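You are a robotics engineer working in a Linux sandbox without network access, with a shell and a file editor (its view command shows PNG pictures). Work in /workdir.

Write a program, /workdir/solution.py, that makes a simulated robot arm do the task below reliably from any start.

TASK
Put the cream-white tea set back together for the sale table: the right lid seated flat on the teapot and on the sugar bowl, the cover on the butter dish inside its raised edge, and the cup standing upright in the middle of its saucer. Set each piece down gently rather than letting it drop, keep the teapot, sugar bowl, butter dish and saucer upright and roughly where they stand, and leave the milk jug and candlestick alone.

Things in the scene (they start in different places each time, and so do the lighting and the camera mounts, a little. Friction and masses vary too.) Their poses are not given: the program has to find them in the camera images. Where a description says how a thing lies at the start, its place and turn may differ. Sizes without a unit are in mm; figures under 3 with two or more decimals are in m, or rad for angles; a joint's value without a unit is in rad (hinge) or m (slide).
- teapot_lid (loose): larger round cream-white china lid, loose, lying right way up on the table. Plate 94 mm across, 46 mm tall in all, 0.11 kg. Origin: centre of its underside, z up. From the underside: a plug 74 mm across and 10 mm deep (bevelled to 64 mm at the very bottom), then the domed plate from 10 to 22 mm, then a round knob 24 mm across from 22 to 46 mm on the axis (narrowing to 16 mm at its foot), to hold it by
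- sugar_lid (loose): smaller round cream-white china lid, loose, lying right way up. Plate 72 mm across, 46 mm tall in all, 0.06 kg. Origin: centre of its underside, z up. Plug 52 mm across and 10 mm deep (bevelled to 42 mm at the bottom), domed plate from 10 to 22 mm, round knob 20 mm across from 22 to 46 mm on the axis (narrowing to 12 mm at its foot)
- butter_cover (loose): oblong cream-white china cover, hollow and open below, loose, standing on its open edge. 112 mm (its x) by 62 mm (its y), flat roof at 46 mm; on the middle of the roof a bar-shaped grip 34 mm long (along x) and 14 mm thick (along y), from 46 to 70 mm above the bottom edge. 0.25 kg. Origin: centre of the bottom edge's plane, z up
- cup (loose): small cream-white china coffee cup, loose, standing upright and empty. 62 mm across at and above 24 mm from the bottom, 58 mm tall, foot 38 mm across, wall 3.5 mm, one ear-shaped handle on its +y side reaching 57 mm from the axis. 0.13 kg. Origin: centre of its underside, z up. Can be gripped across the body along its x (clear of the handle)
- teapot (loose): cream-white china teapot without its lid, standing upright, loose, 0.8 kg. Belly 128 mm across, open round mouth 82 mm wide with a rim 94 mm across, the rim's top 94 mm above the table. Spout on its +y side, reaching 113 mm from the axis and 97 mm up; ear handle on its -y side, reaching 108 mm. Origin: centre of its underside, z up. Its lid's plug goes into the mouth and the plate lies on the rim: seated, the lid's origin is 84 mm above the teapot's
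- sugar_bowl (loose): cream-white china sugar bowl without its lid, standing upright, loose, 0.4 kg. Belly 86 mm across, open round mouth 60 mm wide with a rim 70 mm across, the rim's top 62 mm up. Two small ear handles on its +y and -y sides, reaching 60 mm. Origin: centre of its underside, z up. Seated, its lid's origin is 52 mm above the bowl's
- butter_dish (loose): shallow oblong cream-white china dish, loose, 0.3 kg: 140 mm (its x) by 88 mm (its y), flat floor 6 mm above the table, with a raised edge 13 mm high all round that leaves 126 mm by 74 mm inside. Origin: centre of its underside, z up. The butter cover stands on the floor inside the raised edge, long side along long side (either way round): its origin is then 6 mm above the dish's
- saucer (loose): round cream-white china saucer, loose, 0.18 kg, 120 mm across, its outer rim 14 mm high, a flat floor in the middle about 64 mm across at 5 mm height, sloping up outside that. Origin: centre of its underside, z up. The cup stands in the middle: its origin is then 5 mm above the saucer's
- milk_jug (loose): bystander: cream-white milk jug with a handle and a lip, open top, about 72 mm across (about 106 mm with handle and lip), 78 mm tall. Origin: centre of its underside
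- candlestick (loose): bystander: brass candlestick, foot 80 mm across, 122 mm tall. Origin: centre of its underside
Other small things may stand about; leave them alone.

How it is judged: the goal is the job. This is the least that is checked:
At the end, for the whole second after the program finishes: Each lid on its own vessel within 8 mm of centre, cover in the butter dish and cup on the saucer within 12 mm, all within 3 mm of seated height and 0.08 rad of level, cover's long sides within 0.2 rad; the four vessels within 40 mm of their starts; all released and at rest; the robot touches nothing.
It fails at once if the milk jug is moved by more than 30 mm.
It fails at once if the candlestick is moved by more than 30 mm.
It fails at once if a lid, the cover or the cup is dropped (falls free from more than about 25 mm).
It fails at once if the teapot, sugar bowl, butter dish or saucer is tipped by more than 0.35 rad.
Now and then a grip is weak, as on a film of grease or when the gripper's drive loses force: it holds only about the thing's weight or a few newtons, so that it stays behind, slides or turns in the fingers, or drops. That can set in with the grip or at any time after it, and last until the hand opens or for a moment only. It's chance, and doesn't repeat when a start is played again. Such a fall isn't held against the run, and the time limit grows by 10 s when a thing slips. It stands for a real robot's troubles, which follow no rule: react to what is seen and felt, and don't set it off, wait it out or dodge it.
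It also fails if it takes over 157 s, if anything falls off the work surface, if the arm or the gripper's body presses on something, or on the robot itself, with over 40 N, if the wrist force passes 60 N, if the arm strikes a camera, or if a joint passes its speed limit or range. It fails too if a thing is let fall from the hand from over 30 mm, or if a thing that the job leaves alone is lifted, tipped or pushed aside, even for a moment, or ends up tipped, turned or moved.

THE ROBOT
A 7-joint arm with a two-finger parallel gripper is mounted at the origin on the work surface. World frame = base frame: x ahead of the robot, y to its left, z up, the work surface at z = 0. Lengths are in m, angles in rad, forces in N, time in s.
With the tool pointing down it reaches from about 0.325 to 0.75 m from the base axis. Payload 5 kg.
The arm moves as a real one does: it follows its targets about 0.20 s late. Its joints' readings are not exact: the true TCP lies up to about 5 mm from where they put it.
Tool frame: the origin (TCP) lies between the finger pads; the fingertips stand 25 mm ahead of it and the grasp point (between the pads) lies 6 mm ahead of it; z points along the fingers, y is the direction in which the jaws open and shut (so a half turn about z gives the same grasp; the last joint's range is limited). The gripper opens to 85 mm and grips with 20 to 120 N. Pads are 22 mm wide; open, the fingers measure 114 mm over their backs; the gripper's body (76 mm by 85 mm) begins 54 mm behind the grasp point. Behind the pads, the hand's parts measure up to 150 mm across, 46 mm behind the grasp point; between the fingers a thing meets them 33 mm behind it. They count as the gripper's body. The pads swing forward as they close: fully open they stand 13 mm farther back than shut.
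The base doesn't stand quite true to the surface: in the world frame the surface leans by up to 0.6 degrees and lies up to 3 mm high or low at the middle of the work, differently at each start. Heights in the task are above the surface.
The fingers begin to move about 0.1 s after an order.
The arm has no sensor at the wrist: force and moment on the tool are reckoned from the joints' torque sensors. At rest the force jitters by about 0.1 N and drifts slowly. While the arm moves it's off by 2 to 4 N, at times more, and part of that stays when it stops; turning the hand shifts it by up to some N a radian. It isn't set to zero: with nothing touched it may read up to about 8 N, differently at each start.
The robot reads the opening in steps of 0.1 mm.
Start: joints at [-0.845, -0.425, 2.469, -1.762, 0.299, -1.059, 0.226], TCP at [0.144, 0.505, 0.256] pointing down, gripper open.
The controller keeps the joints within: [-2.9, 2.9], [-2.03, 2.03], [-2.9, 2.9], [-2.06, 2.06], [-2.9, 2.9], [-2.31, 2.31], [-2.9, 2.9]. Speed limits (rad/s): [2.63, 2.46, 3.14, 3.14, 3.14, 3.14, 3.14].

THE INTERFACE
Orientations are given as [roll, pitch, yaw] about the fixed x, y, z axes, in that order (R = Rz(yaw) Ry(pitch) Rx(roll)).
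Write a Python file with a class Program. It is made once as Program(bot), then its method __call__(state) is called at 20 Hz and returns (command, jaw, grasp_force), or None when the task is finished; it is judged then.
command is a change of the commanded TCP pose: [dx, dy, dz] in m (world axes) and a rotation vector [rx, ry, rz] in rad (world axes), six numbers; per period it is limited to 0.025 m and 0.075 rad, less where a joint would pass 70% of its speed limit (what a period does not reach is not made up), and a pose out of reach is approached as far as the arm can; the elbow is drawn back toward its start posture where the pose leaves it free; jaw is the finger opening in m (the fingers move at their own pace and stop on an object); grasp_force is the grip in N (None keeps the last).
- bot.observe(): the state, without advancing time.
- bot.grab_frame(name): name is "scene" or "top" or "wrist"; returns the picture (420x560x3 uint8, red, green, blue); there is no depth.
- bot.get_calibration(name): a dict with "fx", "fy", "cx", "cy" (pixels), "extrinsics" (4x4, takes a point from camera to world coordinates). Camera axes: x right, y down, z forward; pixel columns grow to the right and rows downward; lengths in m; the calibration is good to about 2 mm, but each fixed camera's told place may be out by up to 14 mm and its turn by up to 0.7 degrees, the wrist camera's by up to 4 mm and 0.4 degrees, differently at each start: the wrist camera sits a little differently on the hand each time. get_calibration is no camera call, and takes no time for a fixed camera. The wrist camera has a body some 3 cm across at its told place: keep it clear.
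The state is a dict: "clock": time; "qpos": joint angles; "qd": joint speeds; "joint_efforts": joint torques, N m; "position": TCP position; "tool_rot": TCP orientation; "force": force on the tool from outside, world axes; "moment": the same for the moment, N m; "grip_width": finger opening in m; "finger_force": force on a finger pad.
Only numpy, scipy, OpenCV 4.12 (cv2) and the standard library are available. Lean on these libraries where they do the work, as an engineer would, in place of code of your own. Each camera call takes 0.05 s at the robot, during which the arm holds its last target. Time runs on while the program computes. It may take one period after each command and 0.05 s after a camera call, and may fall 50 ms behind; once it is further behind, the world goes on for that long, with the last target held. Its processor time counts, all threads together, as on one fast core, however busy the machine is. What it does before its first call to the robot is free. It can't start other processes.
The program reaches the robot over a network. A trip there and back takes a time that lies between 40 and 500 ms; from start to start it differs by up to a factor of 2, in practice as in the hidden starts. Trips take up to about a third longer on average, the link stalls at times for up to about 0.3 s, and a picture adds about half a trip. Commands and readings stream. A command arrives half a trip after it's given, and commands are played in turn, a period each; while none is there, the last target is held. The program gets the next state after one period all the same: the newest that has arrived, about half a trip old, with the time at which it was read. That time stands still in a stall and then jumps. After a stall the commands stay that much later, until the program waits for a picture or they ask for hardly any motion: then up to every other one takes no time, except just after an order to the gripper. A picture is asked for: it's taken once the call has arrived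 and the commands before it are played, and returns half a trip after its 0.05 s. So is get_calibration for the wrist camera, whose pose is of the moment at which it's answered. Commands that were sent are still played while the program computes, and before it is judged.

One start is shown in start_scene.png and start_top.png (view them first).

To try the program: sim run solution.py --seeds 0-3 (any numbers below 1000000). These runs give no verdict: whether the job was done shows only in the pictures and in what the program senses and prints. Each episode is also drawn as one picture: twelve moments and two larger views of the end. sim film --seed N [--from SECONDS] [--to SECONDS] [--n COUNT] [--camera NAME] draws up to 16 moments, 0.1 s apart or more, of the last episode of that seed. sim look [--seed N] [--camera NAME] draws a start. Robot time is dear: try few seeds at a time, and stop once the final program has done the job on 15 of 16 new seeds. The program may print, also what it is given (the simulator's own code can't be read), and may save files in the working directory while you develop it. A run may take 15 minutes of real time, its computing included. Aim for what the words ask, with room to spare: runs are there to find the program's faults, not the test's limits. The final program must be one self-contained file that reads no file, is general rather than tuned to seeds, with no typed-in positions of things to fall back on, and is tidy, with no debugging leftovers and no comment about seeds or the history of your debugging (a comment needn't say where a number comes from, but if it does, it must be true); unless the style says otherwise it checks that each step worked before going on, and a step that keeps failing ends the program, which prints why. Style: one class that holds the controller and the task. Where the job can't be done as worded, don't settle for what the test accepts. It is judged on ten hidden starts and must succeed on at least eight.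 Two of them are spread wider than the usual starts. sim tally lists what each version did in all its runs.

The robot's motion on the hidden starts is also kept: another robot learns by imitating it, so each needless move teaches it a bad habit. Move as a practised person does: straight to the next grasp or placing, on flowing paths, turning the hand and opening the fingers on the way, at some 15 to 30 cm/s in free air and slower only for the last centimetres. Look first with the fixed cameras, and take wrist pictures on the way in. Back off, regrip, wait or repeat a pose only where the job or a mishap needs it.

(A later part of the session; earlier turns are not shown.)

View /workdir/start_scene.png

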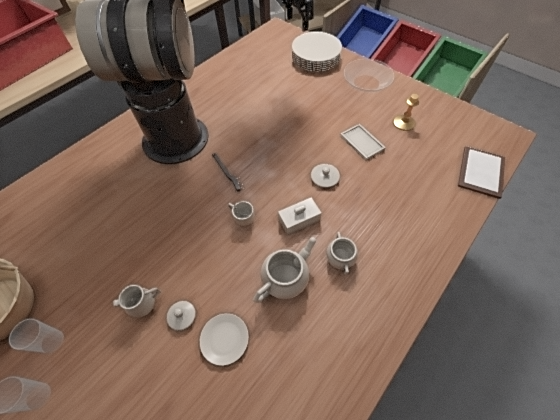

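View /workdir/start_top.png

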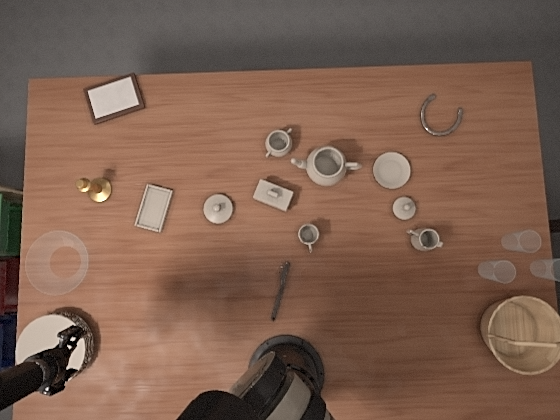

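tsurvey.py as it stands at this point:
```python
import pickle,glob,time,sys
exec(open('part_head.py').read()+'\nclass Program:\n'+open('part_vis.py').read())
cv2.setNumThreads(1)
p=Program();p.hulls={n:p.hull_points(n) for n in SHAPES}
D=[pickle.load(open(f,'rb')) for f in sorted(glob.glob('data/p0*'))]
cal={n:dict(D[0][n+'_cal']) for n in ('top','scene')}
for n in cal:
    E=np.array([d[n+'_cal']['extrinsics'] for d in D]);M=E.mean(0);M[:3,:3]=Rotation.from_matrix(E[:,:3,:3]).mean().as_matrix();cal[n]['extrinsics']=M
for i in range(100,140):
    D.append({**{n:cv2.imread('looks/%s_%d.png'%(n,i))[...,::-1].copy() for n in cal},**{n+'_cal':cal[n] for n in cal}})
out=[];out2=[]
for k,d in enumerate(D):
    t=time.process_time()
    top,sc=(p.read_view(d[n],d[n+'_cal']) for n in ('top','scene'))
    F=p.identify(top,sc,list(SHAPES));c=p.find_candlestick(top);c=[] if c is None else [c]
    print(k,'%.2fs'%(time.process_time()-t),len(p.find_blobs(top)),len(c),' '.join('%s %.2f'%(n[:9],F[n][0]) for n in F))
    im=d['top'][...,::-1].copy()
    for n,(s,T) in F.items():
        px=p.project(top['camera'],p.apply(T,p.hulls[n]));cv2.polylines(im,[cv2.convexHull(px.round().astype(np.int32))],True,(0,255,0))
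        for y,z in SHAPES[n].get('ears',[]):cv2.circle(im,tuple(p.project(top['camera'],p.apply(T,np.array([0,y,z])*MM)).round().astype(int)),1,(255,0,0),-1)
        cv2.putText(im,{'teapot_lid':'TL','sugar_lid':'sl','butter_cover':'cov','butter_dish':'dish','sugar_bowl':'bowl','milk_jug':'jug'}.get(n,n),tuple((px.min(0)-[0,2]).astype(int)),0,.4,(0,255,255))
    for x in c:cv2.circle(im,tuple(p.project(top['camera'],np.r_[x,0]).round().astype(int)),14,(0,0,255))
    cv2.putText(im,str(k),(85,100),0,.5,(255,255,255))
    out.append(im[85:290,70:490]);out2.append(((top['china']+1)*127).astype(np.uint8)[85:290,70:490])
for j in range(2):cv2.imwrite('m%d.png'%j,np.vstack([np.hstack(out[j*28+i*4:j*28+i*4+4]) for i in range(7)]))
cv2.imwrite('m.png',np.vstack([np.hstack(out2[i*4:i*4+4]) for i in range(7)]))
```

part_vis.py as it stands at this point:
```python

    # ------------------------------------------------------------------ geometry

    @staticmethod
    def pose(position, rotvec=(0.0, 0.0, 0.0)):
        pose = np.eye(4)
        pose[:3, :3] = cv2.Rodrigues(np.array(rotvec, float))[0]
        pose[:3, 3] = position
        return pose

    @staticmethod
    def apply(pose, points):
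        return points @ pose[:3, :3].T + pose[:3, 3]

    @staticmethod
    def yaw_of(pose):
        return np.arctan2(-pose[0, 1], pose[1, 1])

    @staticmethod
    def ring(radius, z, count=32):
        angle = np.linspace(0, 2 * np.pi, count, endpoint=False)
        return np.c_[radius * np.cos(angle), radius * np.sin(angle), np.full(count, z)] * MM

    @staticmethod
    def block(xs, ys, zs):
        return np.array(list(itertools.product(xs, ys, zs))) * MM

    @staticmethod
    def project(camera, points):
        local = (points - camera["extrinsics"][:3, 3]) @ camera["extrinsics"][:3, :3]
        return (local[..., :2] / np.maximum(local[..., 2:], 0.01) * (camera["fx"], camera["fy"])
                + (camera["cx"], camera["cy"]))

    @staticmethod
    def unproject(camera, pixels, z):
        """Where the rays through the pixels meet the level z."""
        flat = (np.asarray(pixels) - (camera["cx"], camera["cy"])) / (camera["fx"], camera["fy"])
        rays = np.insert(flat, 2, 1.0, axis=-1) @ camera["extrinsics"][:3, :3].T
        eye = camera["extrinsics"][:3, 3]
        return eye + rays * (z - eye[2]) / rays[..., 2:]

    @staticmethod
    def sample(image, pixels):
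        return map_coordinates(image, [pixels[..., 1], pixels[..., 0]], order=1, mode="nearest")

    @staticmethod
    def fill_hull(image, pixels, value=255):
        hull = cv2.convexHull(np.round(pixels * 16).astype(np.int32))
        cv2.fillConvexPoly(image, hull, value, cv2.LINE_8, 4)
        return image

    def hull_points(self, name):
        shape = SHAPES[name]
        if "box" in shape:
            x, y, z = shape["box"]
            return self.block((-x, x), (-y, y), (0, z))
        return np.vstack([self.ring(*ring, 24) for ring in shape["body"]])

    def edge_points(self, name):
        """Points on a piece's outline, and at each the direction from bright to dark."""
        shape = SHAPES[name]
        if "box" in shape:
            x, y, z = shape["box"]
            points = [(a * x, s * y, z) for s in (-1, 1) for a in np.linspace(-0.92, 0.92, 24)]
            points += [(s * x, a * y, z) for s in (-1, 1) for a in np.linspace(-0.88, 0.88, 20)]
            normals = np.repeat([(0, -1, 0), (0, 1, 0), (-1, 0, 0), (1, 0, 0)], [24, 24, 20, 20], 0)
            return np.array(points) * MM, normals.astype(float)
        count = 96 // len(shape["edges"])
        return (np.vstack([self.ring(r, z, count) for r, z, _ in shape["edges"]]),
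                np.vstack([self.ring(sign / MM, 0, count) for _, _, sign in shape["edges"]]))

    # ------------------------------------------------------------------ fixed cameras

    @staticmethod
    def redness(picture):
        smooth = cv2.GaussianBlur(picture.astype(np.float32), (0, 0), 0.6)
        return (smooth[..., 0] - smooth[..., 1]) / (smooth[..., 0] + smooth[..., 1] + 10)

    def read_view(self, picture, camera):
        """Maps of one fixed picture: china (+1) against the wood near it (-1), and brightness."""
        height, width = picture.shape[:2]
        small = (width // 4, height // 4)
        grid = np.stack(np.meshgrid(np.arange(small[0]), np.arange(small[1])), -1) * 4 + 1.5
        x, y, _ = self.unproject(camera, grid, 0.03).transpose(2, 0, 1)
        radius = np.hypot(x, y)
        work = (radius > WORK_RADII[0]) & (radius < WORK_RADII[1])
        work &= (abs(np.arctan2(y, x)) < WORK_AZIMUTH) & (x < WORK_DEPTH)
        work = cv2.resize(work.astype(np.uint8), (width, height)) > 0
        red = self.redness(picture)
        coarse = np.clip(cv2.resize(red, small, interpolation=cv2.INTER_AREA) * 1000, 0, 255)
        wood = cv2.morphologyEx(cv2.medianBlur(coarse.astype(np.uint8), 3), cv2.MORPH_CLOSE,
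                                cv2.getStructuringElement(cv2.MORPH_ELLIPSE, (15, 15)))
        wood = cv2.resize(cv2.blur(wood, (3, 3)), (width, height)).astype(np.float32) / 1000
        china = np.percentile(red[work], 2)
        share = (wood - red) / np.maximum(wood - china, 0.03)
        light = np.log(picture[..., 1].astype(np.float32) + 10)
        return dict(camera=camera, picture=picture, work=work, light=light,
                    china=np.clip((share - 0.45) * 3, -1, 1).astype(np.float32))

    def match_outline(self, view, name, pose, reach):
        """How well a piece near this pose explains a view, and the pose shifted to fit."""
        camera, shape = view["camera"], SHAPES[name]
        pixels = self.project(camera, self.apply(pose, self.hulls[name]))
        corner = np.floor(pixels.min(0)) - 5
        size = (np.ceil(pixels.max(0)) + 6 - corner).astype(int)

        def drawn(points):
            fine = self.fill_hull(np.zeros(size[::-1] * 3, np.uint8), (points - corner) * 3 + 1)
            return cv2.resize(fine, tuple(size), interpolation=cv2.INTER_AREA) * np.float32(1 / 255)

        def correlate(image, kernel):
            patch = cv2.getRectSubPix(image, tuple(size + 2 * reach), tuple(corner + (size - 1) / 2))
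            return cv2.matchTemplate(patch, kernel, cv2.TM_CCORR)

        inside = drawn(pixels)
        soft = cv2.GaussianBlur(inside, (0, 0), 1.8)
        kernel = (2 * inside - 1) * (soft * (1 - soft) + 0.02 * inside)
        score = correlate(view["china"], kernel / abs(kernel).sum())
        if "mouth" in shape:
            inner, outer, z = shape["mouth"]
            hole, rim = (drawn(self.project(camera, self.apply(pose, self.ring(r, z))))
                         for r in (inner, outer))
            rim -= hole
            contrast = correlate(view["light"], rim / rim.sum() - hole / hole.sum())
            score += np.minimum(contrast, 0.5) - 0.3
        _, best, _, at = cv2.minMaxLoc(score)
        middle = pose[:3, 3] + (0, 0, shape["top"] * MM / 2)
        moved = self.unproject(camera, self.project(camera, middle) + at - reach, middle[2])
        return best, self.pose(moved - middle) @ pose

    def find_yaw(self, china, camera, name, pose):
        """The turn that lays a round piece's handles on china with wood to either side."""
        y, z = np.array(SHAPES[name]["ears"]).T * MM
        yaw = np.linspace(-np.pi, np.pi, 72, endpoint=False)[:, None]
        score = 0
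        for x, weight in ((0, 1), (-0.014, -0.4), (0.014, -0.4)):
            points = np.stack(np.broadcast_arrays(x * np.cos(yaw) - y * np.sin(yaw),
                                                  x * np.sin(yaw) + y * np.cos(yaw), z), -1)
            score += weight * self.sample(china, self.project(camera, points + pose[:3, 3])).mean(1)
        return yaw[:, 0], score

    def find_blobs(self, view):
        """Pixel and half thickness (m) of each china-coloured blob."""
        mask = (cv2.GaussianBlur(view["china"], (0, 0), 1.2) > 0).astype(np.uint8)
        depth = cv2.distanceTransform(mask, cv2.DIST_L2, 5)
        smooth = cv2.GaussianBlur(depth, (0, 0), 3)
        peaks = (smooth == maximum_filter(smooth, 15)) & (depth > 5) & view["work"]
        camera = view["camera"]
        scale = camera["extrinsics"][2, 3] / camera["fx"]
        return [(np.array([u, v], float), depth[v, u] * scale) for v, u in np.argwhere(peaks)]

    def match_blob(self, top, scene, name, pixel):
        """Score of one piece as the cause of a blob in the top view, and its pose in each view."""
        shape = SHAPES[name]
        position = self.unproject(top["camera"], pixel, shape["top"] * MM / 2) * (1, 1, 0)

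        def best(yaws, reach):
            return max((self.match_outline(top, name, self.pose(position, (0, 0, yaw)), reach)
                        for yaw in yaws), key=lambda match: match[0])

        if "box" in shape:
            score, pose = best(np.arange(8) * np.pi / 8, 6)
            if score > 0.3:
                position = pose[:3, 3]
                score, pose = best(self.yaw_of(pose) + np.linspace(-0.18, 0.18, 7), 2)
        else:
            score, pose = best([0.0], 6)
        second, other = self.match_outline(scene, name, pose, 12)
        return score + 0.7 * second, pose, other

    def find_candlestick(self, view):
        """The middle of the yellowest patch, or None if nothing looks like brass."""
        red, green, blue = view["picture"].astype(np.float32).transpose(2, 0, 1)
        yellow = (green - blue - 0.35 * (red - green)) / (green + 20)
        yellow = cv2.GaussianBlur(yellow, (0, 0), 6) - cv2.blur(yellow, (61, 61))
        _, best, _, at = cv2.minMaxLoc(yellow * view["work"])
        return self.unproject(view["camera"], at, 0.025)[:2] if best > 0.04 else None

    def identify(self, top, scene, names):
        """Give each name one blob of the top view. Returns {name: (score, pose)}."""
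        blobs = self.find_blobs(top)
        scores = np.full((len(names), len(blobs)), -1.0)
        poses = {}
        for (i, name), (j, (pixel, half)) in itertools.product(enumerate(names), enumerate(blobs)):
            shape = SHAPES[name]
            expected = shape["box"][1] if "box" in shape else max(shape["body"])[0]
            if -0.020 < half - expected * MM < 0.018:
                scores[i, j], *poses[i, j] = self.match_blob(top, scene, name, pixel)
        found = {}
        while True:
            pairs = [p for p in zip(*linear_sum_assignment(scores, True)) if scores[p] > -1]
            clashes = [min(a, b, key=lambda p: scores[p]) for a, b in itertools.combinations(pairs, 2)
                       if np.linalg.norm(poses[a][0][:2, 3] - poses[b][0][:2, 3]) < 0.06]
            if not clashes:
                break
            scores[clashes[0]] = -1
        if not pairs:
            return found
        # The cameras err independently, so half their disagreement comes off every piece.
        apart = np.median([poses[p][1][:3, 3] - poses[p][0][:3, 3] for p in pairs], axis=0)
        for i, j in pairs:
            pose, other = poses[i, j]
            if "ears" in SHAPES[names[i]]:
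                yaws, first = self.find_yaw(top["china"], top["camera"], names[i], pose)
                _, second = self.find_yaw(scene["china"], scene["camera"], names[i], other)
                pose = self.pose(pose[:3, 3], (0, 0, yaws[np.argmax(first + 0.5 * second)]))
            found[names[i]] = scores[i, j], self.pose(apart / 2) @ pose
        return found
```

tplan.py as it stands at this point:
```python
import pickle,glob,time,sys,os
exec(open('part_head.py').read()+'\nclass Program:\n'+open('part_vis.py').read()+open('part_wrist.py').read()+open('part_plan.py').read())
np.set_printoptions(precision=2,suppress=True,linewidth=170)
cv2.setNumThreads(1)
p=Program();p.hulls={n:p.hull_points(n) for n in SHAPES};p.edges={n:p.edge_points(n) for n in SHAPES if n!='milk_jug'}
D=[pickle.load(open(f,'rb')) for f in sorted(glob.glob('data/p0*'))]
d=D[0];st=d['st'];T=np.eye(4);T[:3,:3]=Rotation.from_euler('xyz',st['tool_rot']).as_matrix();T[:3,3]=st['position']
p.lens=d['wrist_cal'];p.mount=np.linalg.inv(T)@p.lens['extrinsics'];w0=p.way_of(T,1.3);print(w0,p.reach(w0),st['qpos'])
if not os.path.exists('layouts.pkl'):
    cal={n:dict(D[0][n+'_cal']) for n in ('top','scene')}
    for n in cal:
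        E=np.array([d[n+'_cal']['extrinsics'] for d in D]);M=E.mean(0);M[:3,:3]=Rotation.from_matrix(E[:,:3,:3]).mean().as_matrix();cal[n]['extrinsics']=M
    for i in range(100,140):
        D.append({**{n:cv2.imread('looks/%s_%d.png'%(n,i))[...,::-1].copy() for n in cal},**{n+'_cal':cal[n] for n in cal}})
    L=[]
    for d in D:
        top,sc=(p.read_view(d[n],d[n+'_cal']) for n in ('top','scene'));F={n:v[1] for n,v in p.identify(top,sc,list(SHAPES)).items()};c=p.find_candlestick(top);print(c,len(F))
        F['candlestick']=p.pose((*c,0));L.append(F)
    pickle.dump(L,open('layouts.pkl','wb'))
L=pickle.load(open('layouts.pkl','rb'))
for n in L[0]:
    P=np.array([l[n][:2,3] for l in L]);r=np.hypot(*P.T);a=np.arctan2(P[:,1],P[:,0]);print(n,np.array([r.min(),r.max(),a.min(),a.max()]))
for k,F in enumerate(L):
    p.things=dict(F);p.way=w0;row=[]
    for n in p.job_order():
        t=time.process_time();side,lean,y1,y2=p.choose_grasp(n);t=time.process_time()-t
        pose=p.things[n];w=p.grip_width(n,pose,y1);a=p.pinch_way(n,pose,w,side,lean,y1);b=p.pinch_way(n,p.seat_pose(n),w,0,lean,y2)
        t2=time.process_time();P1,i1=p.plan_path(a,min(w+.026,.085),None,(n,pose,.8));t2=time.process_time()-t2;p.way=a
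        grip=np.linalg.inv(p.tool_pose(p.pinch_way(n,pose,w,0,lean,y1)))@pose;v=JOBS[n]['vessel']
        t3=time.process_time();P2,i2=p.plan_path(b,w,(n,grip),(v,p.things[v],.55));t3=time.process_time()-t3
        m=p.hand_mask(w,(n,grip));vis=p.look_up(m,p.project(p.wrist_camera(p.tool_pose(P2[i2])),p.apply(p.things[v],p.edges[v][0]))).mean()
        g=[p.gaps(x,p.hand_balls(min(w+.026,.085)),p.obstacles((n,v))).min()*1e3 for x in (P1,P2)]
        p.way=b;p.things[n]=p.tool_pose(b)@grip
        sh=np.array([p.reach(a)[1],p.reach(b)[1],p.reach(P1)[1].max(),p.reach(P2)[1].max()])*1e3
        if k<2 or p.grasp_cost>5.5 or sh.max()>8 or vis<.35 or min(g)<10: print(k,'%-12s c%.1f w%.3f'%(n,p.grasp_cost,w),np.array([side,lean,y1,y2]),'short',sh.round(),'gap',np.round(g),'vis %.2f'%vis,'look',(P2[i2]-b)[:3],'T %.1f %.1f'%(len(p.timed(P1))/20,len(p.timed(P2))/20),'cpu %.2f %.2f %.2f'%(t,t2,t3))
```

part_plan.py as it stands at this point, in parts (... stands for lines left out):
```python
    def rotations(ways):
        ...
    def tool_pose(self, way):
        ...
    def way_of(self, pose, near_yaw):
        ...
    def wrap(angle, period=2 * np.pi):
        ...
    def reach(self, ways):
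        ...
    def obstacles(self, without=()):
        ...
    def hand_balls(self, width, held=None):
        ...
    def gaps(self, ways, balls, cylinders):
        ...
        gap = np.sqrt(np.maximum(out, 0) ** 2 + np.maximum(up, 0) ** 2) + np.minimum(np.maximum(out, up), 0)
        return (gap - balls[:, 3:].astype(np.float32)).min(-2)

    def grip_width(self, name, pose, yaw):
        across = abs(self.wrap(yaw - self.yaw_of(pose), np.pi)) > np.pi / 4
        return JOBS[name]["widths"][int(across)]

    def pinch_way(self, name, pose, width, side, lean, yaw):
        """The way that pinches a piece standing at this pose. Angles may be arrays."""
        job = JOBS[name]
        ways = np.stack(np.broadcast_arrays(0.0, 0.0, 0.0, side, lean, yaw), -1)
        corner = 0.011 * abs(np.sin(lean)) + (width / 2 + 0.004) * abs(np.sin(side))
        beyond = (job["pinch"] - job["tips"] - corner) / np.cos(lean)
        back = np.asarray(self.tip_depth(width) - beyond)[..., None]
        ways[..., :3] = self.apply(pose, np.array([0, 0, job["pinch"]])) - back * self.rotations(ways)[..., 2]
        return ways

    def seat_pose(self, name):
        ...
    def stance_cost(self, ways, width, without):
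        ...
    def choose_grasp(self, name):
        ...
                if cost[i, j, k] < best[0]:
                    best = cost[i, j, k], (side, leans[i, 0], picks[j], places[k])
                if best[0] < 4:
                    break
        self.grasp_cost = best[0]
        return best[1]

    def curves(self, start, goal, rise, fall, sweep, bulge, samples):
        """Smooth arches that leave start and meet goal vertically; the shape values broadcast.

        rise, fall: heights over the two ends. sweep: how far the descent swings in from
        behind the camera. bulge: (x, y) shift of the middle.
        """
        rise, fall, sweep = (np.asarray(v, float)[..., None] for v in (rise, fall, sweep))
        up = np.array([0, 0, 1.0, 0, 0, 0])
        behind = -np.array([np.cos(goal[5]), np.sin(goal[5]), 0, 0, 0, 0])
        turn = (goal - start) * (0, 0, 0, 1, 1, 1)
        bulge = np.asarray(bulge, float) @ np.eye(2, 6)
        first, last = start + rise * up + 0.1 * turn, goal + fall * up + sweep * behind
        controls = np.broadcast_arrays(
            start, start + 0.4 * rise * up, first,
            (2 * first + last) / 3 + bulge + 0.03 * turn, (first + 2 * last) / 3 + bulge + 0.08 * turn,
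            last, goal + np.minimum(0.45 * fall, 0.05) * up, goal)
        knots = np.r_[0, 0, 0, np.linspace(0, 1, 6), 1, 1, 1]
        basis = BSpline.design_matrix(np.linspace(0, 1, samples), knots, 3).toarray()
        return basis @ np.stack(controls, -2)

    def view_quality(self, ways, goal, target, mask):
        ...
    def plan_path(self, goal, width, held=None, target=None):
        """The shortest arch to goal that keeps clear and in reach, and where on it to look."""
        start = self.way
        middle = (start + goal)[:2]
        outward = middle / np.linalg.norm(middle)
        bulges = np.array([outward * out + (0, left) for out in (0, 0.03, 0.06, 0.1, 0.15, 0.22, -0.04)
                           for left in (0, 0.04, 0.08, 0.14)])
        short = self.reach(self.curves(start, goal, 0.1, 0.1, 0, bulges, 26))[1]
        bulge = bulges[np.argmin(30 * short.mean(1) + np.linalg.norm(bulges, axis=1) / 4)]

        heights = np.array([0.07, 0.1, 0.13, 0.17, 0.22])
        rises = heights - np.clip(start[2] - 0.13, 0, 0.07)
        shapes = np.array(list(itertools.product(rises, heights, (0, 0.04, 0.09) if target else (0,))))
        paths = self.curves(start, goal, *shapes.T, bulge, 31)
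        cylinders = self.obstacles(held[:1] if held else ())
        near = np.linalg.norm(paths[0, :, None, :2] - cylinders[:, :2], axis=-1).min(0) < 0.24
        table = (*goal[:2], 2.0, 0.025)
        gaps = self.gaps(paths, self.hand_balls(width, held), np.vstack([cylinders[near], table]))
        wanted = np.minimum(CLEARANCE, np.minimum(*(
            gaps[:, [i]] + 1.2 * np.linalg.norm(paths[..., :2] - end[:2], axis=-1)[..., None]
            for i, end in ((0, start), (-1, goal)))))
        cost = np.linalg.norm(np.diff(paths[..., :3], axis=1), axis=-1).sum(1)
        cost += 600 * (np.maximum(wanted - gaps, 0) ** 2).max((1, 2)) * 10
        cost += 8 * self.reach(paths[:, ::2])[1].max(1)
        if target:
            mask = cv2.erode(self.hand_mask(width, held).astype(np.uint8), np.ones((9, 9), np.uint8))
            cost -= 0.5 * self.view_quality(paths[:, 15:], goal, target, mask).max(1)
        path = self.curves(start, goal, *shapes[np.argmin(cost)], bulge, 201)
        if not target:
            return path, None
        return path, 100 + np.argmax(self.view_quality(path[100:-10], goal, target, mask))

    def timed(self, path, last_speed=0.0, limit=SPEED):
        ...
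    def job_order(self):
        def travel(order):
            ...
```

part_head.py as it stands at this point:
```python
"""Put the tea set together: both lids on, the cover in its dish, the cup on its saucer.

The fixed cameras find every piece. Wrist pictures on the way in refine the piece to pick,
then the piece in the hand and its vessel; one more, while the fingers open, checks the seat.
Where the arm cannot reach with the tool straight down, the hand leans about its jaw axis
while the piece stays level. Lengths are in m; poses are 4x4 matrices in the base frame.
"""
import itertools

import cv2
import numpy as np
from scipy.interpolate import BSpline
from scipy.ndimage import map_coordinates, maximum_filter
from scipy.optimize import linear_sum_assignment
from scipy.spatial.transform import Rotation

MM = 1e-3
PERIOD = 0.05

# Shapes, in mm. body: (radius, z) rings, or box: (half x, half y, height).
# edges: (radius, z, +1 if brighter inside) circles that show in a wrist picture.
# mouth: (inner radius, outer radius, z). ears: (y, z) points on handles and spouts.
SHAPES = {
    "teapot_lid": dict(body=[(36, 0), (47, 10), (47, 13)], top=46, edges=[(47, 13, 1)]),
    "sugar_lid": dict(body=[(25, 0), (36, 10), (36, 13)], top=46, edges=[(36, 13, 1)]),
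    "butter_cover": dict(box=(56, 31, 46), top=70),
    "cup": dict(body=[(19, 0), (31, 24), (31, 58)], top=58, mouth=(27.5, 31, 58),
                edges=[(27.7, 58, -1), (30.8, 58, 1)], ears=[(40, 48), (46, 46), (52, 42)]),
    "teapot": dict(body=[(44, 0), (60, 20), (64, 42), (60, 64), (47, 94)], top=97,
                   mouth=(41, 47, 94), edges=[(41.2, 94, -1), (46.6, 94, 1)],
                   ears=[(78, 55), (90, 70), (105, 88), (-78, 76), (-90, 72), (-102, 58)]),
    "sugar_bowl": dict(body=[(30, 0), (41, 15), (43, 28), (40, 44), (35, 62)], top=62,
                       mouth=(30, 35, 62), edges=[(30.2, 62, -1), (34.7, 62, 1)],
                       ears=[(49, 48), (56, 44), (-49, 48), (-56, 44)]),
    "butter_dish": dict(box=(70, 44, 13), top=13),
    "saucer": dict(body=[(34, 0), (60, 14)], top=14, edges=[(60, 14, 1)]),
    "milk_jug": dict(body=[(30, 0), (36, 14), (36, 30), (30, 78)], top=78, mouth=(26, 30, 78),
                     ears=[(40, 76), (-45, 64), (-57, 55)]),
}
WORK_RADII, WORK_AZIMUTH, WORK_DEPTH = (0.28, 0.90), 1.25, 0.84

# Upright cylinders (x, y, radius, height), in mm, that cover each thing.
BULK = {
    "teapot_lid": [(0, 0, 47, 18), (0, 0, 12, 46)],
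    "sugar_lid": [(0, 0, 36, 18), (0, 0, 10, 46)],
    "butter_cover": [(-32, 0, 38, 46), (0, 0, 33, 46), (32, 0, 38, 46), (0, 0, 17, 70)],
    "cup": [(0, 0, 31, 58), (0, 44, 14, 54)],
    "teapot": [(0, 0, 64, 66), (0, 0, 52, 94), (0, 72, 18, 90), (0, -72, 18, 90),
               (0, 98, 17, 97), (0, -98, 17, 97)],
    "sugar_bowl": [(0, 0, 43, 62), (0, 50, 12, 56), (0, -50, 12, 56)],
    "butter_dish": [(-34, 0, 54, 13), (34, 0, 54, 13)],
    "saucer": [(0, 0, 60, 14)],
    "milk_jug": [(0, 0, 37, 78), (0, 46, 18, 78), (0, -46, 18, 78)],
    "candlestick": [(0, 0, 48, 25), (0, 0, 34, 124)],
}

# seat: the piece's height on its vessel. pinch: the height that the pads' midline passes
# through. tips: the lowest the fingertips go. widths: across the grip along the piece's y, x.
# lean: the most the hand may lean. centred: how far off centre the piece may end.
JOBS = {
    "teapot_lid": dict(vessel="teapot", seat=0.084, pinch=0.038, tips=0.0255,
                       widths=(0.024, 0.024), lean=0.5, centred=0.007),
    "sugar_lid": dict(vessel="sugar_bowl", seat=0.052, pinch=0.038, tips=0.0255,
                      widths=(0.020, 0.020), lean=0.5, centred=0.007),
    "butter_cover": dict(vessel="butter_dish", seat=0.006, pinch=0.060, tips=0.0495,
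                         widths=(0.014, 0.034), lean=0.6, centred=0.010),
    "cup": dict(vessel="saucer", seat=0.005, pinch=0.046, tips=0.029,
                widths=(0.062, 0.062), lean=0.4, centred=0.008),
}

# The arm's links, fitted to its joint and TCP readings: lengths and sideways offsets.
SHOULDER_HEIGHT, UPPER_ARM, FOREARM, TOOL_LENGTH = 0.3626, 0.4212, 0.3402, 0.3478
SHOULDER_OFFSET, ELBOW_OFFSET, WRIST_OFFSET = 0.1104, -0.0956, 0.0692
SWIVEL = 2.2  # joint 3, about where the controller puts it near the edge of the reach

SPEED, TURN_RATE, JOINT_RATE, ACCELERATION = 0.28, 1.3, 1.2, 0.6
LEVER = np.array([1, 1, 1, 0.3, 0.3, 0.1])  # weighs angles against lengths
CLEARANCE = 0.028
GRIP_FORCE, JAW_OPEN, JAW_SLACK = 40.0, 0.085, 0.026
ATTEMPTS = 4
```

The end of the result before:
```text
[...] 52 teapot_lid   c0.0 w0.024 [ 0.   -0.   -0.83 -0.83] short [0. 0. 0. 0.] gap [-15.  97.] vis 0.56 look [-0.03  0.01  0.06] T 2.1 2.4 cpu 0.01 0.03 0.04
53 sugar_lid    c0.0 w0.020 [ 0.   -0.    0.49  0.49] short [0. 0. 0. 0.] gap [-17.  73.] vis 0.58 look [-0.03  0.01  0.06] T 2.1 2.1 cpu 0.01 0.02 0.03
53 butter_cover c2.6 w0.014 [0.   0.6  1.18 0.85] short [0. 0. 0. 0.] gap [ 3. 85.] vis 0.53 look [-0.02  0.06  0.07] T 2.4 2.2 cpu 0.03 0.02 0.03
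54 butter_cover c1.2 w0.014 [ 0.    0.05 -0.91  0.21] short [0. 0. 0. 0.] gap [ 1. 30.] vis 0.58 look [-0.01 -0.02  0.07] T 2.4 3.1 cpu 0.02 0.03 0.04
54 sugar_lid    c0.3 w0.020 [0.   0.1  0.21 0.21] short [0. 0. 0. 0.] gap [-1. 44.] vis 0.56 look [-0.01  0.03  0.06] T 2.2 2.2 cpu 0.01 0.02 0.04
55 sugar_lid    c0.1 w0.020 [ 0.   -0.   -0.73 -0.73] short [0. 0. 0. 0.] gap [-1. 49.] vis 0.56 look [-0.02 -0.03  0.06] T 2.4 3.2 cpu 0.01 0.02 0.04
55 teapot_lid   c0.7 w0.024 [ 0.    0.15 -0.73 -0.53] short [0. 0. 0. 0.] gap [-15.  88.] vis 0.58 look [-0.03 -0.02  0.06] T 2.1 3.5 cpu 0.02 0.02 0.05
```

```bash
cd /workdir; python3 - <<'E'
s=open('part_vis.py').read()
s=s.replace('''        yellow = cv2.GaussianBlur(yellow, (0, 0), 6) - cv2.blur(yellow, (61, 61))
''','''        around = np.maximum(cv2.blur(yellow, (61, 61)), np.median(yellow[view["work"]]))
        yellow = cv2.GaussianBlur(np.minimum(yellow, 0.2), (0, 0), 6) - around
''')
open('part_vis.py','w').write(s)
s=open('part_plan.py').read()
a=s.index('    def pinch_way');b=s.index('    def curves')
s=s[:a]+'''    def pinch_way(self, name, pose, width, lean, yaw):
        """The way that pinches a piece standing at this pose. lean and yaw may be arrays."""
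        job = JOBS[name]
        ways = np.stack(np.broadcast_arrays(0.0, 0.0, 0.0, 0.0, lean, yaw), -1)
        beyond = (job["pinch"] - job["tips"] - 0.011 * abs(np.sin(lean))) / np.cos(lean)
        back = np.asarray(self.tip_depth(width) - beyond)[..., None]
        pinch = self.apply(pose, np.array([0, 0, job["pinch"]]))
        ways[..., :3] = pinch - back * self.rotations(ways)[..., 2]
        return ways

    def seat_pose(self, name):
        job = JOBS[name]
        return self.things[job["vessel"]] @ self.pose((0, 0, job["seat"]))

    def stance_cost(self, ways, width, without):
        """Penalty for ways that are out of reach, here or just above, or close to other things."""
        short = np.maximum(self.reach(ways)[1], self.reach(ways + 0.07 * UP)[1])
        balls = self.hand_balls(min(width + JAW_SLACK, JAW_OPEN))
        gap = self.gaps(ways, balls, self.obstacles(without)).min(-1)
        return short / 0.0015 + (np.maximum(0.022 - gap, 0) / 0.008) ** 2

    def choose_grasp(self, name, seat, any_turn=False):
        """The cheapest (cost, lean, yaw for picking, yaw for placing) to bring a piece to seat."""
        job, pose = JOBS[name], self.things[name]
        leans = np.arange(-job["lean"], job["lean"] + 0.01, 0.05)[:, None]
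        picks, places = (self.way[5] + 0.2 * (np.arange(-14, 15) + round(
            (np.arctan2(p[1, 3], p[0, 3]) - self.way[5]) / 0.2)) for p in (pose, seat))
        awkward, pairing = np.zeros(len(picks)), 0
        if name == "butter_cover":
            quarters = np.arange(-4, 5)
            picks = self.wrap(self.yaw_of(pose), np.pi) + quarters * np.pi / 2
            awkward = 1.5 * (quarters % 2)
            if not any_turn:
                places = self.wrap(self.yaw_of(seat), np.pi) + quarters * np.pi / 2
                pairing = np.where((quarters[:, None] - quarters) % 2, np.inf, 0)
        elif name == "cup":
            off = abs(self.wrap(picks - self.yaw_of(pose) - np.pi / 2, np.pi))
            awkward = np.where(off < 0.75, off ** 2, np.inf)
        widths = np.array([self.grip_width(name, pose, yaw) for yaw in picks])
        travel = seat[:2, 3] - pose[:2, 3]
        camera_trails = np.maximum(-np.cos(places - np.arctan2(travel[1], travel[0])), 0)
        options = []
        for width in np.unique(widths):
            pick = self.stance_cost(self.pinch_way(name, pose, width, leans, picks), width, [name])
            pick += np.where(widths == width, awkward, np.inf) + 0.45 * abs(picks - self.way[5])
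            place = self.stance_cost(self.pinch_way(name, seat, width, leans, places), width,
                                     [name, job["vessel"]])
            place += 0.6 * camera_trails + 3 * abs(leans) + 2 * np.maximum(-leans, 0)
            cost = pick[:, :, None] + place[:, None] + pairing + 0.45 * abs(picks[:, None] - places)
            i, j, k = np.unravel_index(np.argmin(cost), cost.shape)
            options.append((cost[i, j, k], leans[i, 0], picks[j], places[k]))
        return min(options)

    def free_spot(self, name, near):
        """A clear place on the table, well within reach, as close to near (x, y) as can be."""
        radius, azimuth = np.meshgrid(np.arange(0.46, 0.7, 0.02), np.arange(-0.45, 0.8, 0.04))
        spots = np.c_[(radius * np.cos(azimuth)).ravel(), (radius * np.sin(azimuth)).ravel()]
        cylinders = self.obstacles([name])
        gap = (np.linalg.norm(spots[:, None] - cylinders[:, :2], axis=2) - cylinders[:, 2]).min(1)
        size = max(np.hypot(x, y) + r for x, y, r, _ in BULK[name]) * MM
        cost = np.linalg.norm(spots - near, axis=1) + 20 * np.maximum(size + 0.02 - gap, 0)
        cost += 2 * np.maximum(abs(radius.ravel() - 0.57) - 0.05, 0)
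        spot = spots[np.argmin(cost)]
        return self.pose((*spot, self.survey_error(spot)[2]))

'''+s[b:]
s=s.replace('''        up = np.array([0, 0, 1.0, 0, 0, 0])
''','').replace('* up','* UP')
s=s.replace("cost += 600 * (np.maximum(wanted - gaps, 0) ** 2).max((1, 2)) * 10","cost += 6000 * (np.maximum(wanted - gaps, 0) ** 2).max((1, 2))")
open('part_plan.py','w').write(s)
s=open('part_head.py').read()
s=s.replace("CLEARANCE =","UP = np.array([0, 0, 1.0, 0, 0, 0])\nCLEARANCE =").replace("1.2, 0.6","1.2, 0.75")
open('part_head.py','w').write(s)
E
cat > part_task.py <<'E'


class Program:
    """The controller and the task. Each step is a generator that yields one command a period."""

    def __init__(self, bot):
        cv2.setNumThreads(1)
        self.bot = bot
        self.hulls = {name: self.hull_points(name) for name in SHAPES}
        self.edges = {name: self.edge_points(name) for name in SHAPES if name != "milk_jug"}
        self.things = {}      # best known pose of everything on the table
        self.surveyed = {}    # fixed-camera poses of the things no wrist picture has refined
        self.errors = []      # (x, y), and how far the fixed cameras were out there
        self.state = self.way = self.home = self.sent = self.lens = self.mount = None
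        self.trail = []       # the ways last commanded
        self.trim = np.zeros(6)
        self.jaw = JAW_OPEN
        self.steps = self.run()

    def __call__(self, state):
        self.state = state
        try:
            return next(self.steps, None)
        except RuntimeError as reason:
            print(f"Stopped at {state['clock']:.1f} s: {reason}")
            return None

    # ------------------------------------------------------------------ task

    def run(self):
        self.home = self.way = self.measured_way(self.state, 0.0)
        self.sent = self.tool_pose(self.way)
        self.lens = self.bot.get_calibration("wrist")
        self.mount = np.linalg.inv(self.sent) @ self.lens["extrinsics"]
        self.calibrate_mount(self.bot.grab_frame("wrist"), self.state["grip_width"])
        self.survey(list(SHAPES))
        for name in self.job_order():
            for _ in range(ATTEMPTS):
                if (yield from self.transfer(name)):
                    break
            else:
                yield from self.withdraw()
                raise RuntimeError(f"the {name} is not seated after {ATTEMPTS} attempts")
        yield from self.withdraw()
        print("The tea set is together.")

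    def survey(self, names):
        views = [self.read_view(self.bot.grab_frame(name), self.bot.get_calibration(name))
                 for name in ("top", "scene")]
        found = self.identify(*views, names)
        self.surveyed = {name: pose for name, (score, pose) in found.items() if score > 0.4}
        missing = set(names) - self.surveyed.keys() - {"milk_jug"}
        if missing:
            raise RuntimeError(f"the fixed cameras do not show: {', '.join(sorted(missing))}")
        candlestick = self.find_candlestick(views[0])
        if candlestick is not None:
            self.surveyed["candlestick"] = self.pose((*candlestick, 0))
        self.things.update(self.surveyed)

    def survey_error(self, xy):
        weights = np.array([1 / (0.02 + np.sum((at - xy) ** 2)) for at, _ in self.errors])
        return weights @ np.array([error for _, error in self.errors]).reshape(-1, 3) / (weights.sum() + 0.5)

    def refine(self, name, pose):
        """Take a pose from a wrist picture, and shift the things only seen from afar alike."""
        self.things[name] = pose
        if name in self.surveyed:
            self.errors.append((pose[:2, 3], (pose - self.surveyed.pop(name))[:3, 3]))
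            for other, rough in self.surveyed.items():
                self.things[other] = self.pose(self.survey_error(rough[:2, 3])) @ rough

    def transfer(self, name):
        """One attempt at a piece. True once it is seen on its seat."""
        vessel, seat = JOBS[name]["vessel"], self.seat_pose(name)
        cost, lean, pick_yaw, place_yaw = self.choose_grasp(name, seat)
        if cost > 14:
            vessel, seat = None, self.free_spot(name, self.things[name][:2, 3])
            cost, lean, pick_yaw, place_yaw = self.choose_grasp(name, seat, any_turn=True)
        self.note("grasp", name, vessel, cost, lean, pick_yaw, place_yaw)
        grip = yield from self.pick(name, lean, pick_yaw)
        if grip is None:
            return False
        return (yield from self.place(name, grip, vessel, seat, place_yaw))

    def pick(self, name, lean, yaw):
        """Go in, look, and close on the piece. Returns its pose in the tool frame, or None."""
        pose = self.things[name]
        width = self.grip_width(name, pose, yaw)
        opening = min(width + JAW_SLACK, JAW_OPEN)
        path, look = self.plan_path(self.pinch_way(name, pose, width, lean, yaw), opening,
                                    target=(name, pose, 0.8))
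        start = self.way
        for way in self.timed(path[:look + 1], LOOK_SPEED):
            if np.linalg.norm(way[:3] - start[:3]) > 0.07 or np.linalg.norm(way[:3] - path[look, :3]) < 0.04:
                self.jaw = opening
            yield self.command(way)
        picture, tool = self.wrist_picture()
        seen = self.locate(name, picture, tool, self.hand_mask(self.state["grip_width"]), pose)
        if seen is None:
            raise RuntimeError(f"the {name} is not where it was expected")
        if name == "butter_cover":
            yaw += self.wrap(self.yaw_of(seen) - self.yaw_of(pose), np.pi)
        self.refine(name, seen)
        goal = self.pinch_way(name, seen, width, lean, yaw)
        rest = self.bent(path[look:], goal)
        baseline = self.state["force"]
        for way in self.timed(rest, limit=self.landing_limit(rest, 0.04)):
            yield self.command(way)
            if np.linalg.norm(self.state["force"] - baseline) > BUMP_FORCE:
                raise RuntimeError("bump")
        self.jaw = min(width + 0.012, opening)
        for _ in range(30):
            yield self.command(goal)
            if np.linalg.norm((self.measured_way(self.state, yaw) - goal) * LEVER) < 0.004:
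                break
        self.jaw = 0.0
        widths = []
        while len(widths) < 30:
            yield self.command(goal, correct=False)
            widths.append(self.state["grip_width"])
            if self.state["finger_force"] > 0.5 * GRIP_FORCE or widths[-1] < width - 0.008:
                break
        self.note("closed", name, widths[-1], self.state["finger_force"])
        if abs(widths[-1] - width) > 0.004:
            raise RuntimeError("missed")
        grip = np.linalg.inv(self.tool_pose(self.measured_way(self.state, yaw))) @ seen
        pinch = self.apply(grip, np.array([0, 0, JOBS[name]["pinch"]]))
        return self.pose((0, -pinch[1], 0)) @ grip

    def place_way(self, name, grip, seat, yaw, any_turn):
        """The way, turned about like yaw, that stands the held piece level on the seat."""
        turn = yaw - self.yaw_of(self.pose(seat[:3, 3]) @ np.linalg.inv(grip))
        if not any_turn:
            turn += self.wrap(self.yaw_of(seat) - turn, np.pi)
        return self.way_of(self.pose(seat[:3, 3], (0, 0, turn)) @ np.linalg.inv(grip), yaw)

    def place(self, name, grip, vessel, seat, yaw):
        """Carry the held piece to its vessel, set it down, let go and check the seat."""
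        any_turn = name != "butter_cover" or not vessel
        width = self.state["grip_width"]
        if vessel:
            seat = self.seat_pose(name)
        target = (vessel, self.things[vessel], 0.55) if vessel else None
        path, look = self.plan_path(self.place_way(name, grip, seat, yaw, any_turn), width,
                                    (name, grip), target)
        for way in self.timed(path[:look + 1], LOOK_SPEED):
            yield self.command(way)
            if self.state["grip_width"] < width - 0.005:
                for _ in range(20):
                    yield self.command(way)
                self.wrist_picture()
                raise RuntimeError("lost")
        picture, tool = self.wrist_picture()
        grip = self.locate_held(name, picture, grip)
        if vessel:
            seen = self.locate(vessel, picture, tool, self.hand_mask(width, (name, grip)), self.things[vessel])
            if seen is None:
                raise RuntimeError(f"the {vessel} is not where it was expected")
            self.refine(vessel, seen)
            seat = self.seat_pose(name)
        goal = self.place_way(name, grip, seat, yaw, any_turn)
        yield from self.set_down(self.bent(path[look:], goal))
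        self.jaw = min(width + JAW_SLACK, JAW_OPEN)
        for _ in range(20):
            yield self.command(self.way, correct=False)
            if self.state["grip_width"] > width + 0.001:
                break
        picture, tool = self.wrist_picture()
        pose, agree, _ = self.fit_piece(name, picture, tool, self.hand_mask(self.state["grip_width"]),
                                        tool @ grip, 0.008, 0.05)
        self.things[name] = pose
        off = (pose - seat)[:3, 3]
        self.note("seat", name, off * 1000, np.arccos(pose[2, 2]), agree)
        return vessel is not None

    def set_down(self, path):
        """Follow the path down, creeping at its end, until the piece is felt to touch."""
        beyond = path[-1] - np.linspace(0, 0.008, 9)[1:, None] * UP
        limit = np.r_[self.landing_limit(path, CREEP), np.full(len(beyond), CREEP)]
        forces = []
        for way in self.timed(np.vstack([path, beyond]), limit=limit):
            height = self.state["position"][2] - path[-1, 2]
            yield self.command(way, correct=height > 0.008)
            forces.append(self.state["force"][2])
            if len(forces) > 8 and forces[-1] - np.median(forces[-9:-2]) > TOUCH_FORCE:
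                break
        else:
            for _ in range(8):
                yield self.command(self.way, correct=False)
        self.note("touch", (self.state["position"] - path[-1, :3]) * 1000, (self.way - path[-1])[2] * 1000)
        self.way = self.way + (self.state["position"][2] - 0.0005 - self.way[2]) * UP

    def withdraw(self):
        for way in self.timed(self.way + np.linspace(0, 0.08, 41)[:, None] * UP):
            yield self.command(way)

    # ------------------------------------------------------------------ controller

    def measured_way(self, state, near_yaw):
        pose = self.pose(state["position"])
        pose[:3, :3] = Rotation.from_euler("xyz", state["tool_rot"]).as_matrix()
        return self.way_of(pose, near_yaw)

    def command(self, way, correct=True):
        """The command that steps to this way.

        Near a joint limit the robot drops part of a step, so what the arm stays off the
        commanded trail, beyond its usual sway, is trimmed back in.
        """
        self.trail = self.trail[-19:] + [way]
        if correct and len(self.trail) == 20:
            trail = np.array(self.trail) * LEVER
            step = np.diff(trail, axis=0)
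            offset = self.measured_way(self.state, way[5]) * LEVER - trail[:-1]
            along = np.clip((offset * step).sum(1) / ((step ** 2).sum(1) + 1e-12), 0, 1)
            offset -= along[:, None] * step
            size = np.linalg.norm(offset, axis=1)
            sway = 0.002 + 0.6 * np.linalg.norm(step, axis=1).max()
            if size.min() > sway:
                self.trim -= 0.1 * (1 - sway / size.min()) * offset[np.argmin(size)] / LEVER
        self.way = way
        pose = self.tool_pose(way + self.trim)
        turn = cv2.Rodrigues(pose[:3, :3] @ self.sent[:3, :3].T)[0].ravel()
        command = np.r_[(pose - self.sent)[:3, 3], turn]
        self.sent = pose
        return command, self.jaw, GRIP_FORCE

    def wrist_picture(self):
        """A wrist picture and the tool pose at the moment it was taken."""
        before = self.state
        picture = self.bot.grab_frame("wrist")
        self.state = self.bot.observe()
        first, last = (self.measured_way(state, self.way[5]) for state in (before, self.state))
        return picture, self.tool_pose(first + PICTURE_SHARE * (last - first))

    @staticmethod
    def bent(path, goal):
        """The path, eased sideways early on so that it ends at goal."""
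        s = np.r_[0, np.cumsum(np.linalg.norm(np.diff(path[:, :3], axis=0), axis=1))]
        share = np.minimum(s / (0.65 * s[-1]), 1)[:, None]
        return path + (goal - path[-1]) * share ** 2 * (3 - 2 * share)

    @staticmethod
    def landing_limit(path, last_speed):
        """Speed limits that slow a path down over its last centimetres."""
        return np.minimum(last_speed + 3.5 * np.maximum(path[:, 2] - path[-1, 2] - 0.003, 0), SPEED)

    def note(self, *a):
        pass

    def fit_piece(self, name, picture, tool, mask, pose, reach, tilt):
        image, camera, edges = self.whiteness(picture), self.wrist_camera(tool), self.edges[name]
        box = "box" in SHAPES[name]
        turns = np.linspace(-0.15, 0.15, 7) if box and reach > 0.01 else [0]
        guesses = [pose @ self.pose((0, 0, z), (0, 0, turn)) for z in (-0.005, 0, 0.005) for turn in turns]
        rough = self.search_outline(image, camera, mask, edges, guesses, reach)
        return self.fit_outline(image, camera, mask, edges, rough,
                                (0.005, 0.005, 0.005, tilt, tilt, 0.05 * box))

    def locate(self, name, picture, tool, mask, pose):
        seen, agree, visible = self.fit_piece(name, picture, tool, mask, pose, 0.028, 0.004)
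        self.note("locate", name, (seen - pose)[:3, 3] * 1000, seen[2, 3] * 1000, self.yaw_of(seen) - self.yaw_of(pose), agree, visible)
        return seen if agree > 0.55 and visible > 0.2 else None

    def locate_held(self, name, picture, grip):
        seen, agree, visible = self.fit_piece(name, picture, np.eye(4), self.hand_mask(self.state["grip_width"]), grip, 0.008, 0.05)
        d = np.linalg.inv(grip) @ seen
        self.note("held", name, (seen - grip)[:3, 3] * 1000, grip[:3, :3] @ Rotation.from_matrix(d[:3, :3]).as_rotvec(), agree, visible)
        return seen if agree > 0.55 else grip
E
cat >> part_head.py <<'E'
LOOK_SPEED, CREEP = 0.04, 0.015
TOUCH_FORCE, BUMP_FORCE = 4.0, 18.0
PICTURE_SHARE = 0.75
E
cat > dev_tail.py <<'E'


import pickle, time, os
Base = Program
class Program(Base):
    def __init__(self, bot):
        super().__init__(bot)
        self.log=[];self.pics=[];self.notes=[];self.first={}
        g=bot.grab_frame;outer=self
        class B:
            def observe(s): return bot.observe()
            def get_calibration(s,n):
                c=bot.get_calibration(n);outer.first[n+'_cal']=c;return c
            def grab_frame(s,n):
                before=outer.state;im=g(n);outer.pics.append(dict(cam=n,im=im,before=before,st=bot.observe(),k=len(outer.log)));return im
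        self.bot=B()
        np.set_printoptions(precision=3,suppress=True,linewidth=200)
    def note(self,*a):
        print('%5.1f'%self.state['clock'],*[('%.3f'%x if isinstance(x,float) else x) for x in a])
    def fit_outline(self,image,camera,mask,edges,*a,**k):
        r=super().fit_outline(image,camera,mask,edges,*a,**k)
        self.pics[-1].setdefault('fits',[]).append((self.outline_in(camera,r[0],edges)[0],mask,r))
        return r
    def __call__(self,state):
        try: r=super().__call__(state)
        except Exception:
            import traceback;print(traceback.format_exc());r=None
        self.log.append((state,self.way,self.trim.copy(),self.jaw))
        if r is None:
            tag='%d'%(abs(self.first['top_cal']['extrinsics'][0,3])*1e7%1e5)
            print('tag',tag,'trim max',abs(np.array([l[2] for l in self.log])).max(0))
            pickle.dump(dict(log=self.log,pics=self.pics,cal=self.first,mount=self.mount),open('data/run_%s.pkl'%tag,'wb'))
        return r
E
cat > build.sh <<'E'
cat part_head.py part_task.py part_plan.py part_vis.py part_wrist.py > core.py; cat core.py dev_tail.py > dev.py
E
cat > show.py <<'E'
import pickle,sys,cv2,numpy as np
d=pickle.load(open('data/run_%s.pkl'%sys.argv[1],'rb'));o=[]
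for p in d['pics'][3:]:
    im=p['im'][...,::-1].copy()
    for (px,m,r),c in zip(p.get('fits',[]),[(0,255,0),(255,0,255),(255,255,0)]*9):
        for u in px:
            i=np.clip(u.round().astype(int),0,(559,419))
            cv2.circle(im,tuple((u*16).astype(int)),20,c if m[i[1],i[0]] else (0,0,255),-1,shift=4)
    cv2.putText(im,'%.1f'%p['st']['clock'],(5,25),0,.8,(255,255,255),2);o.append(cv2.resize(im,(480,360),interpolation=cv2.INTER_AREA))
if len(sys.argv)>2:o=o[int(sys.argv[2]):int(sys.argv[3])]
o+=[o[0]*0]*(-len(o)%3)
cv2.imwrite('m.png',np.vstack([np.hstack(o[i:i+3]) for i in range(0,len(o),3)]))
E
sh build.sh; OMP_NUM_THREADS=1 python3 tsurvey.py >/dev/null; python3 -c "
import cv2,numpy as np;cv2.imwrite('m2.png',cv2.resize(np.hstack([cv2.imread('m0.png'),cv2.imread('m1.png')]),None,fx=.55,fy=.55,interpolation=cv2.INTER_AREA))"; sim run dev.py --seeds 0
```

View /workdir/m2.png

```text
seed 0: ran (11.21 s, 0.19 s of it while the program computed)
  peaks (forces smoothed over 0.04 s; joint_speed as a share of its limit): {'wrist_N': 33.25, 'joint_speed': 0.41}
  printed:
      0.0 grasp butter_cover butter_dish 2.044 0.250 0.453 1.298
      3.3 locate butter_cover [-5.821 -8.577  2.814] 2.814 0.013 1.000 0.898
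      4.8 closed butter_cover 0.013 40.203
      9.9 held butter_cover [-0.975 -0.17   0.715] [ 0.012 -0.012  0.002] 0.981 0.591
      9.9 locate butter_dish [ 0.402 13.971 -5.   ] -2.646 -0.100 0.000 0.000
    Stopped at 9.6 s: the butter_dish is not where it was expected
    tag 63993 trim max [0.07  0.076 0.062 0.331 0.032 0.248]
seed 0 drawn, picture: /workdir/pics/film_20_0.png
1 run
```

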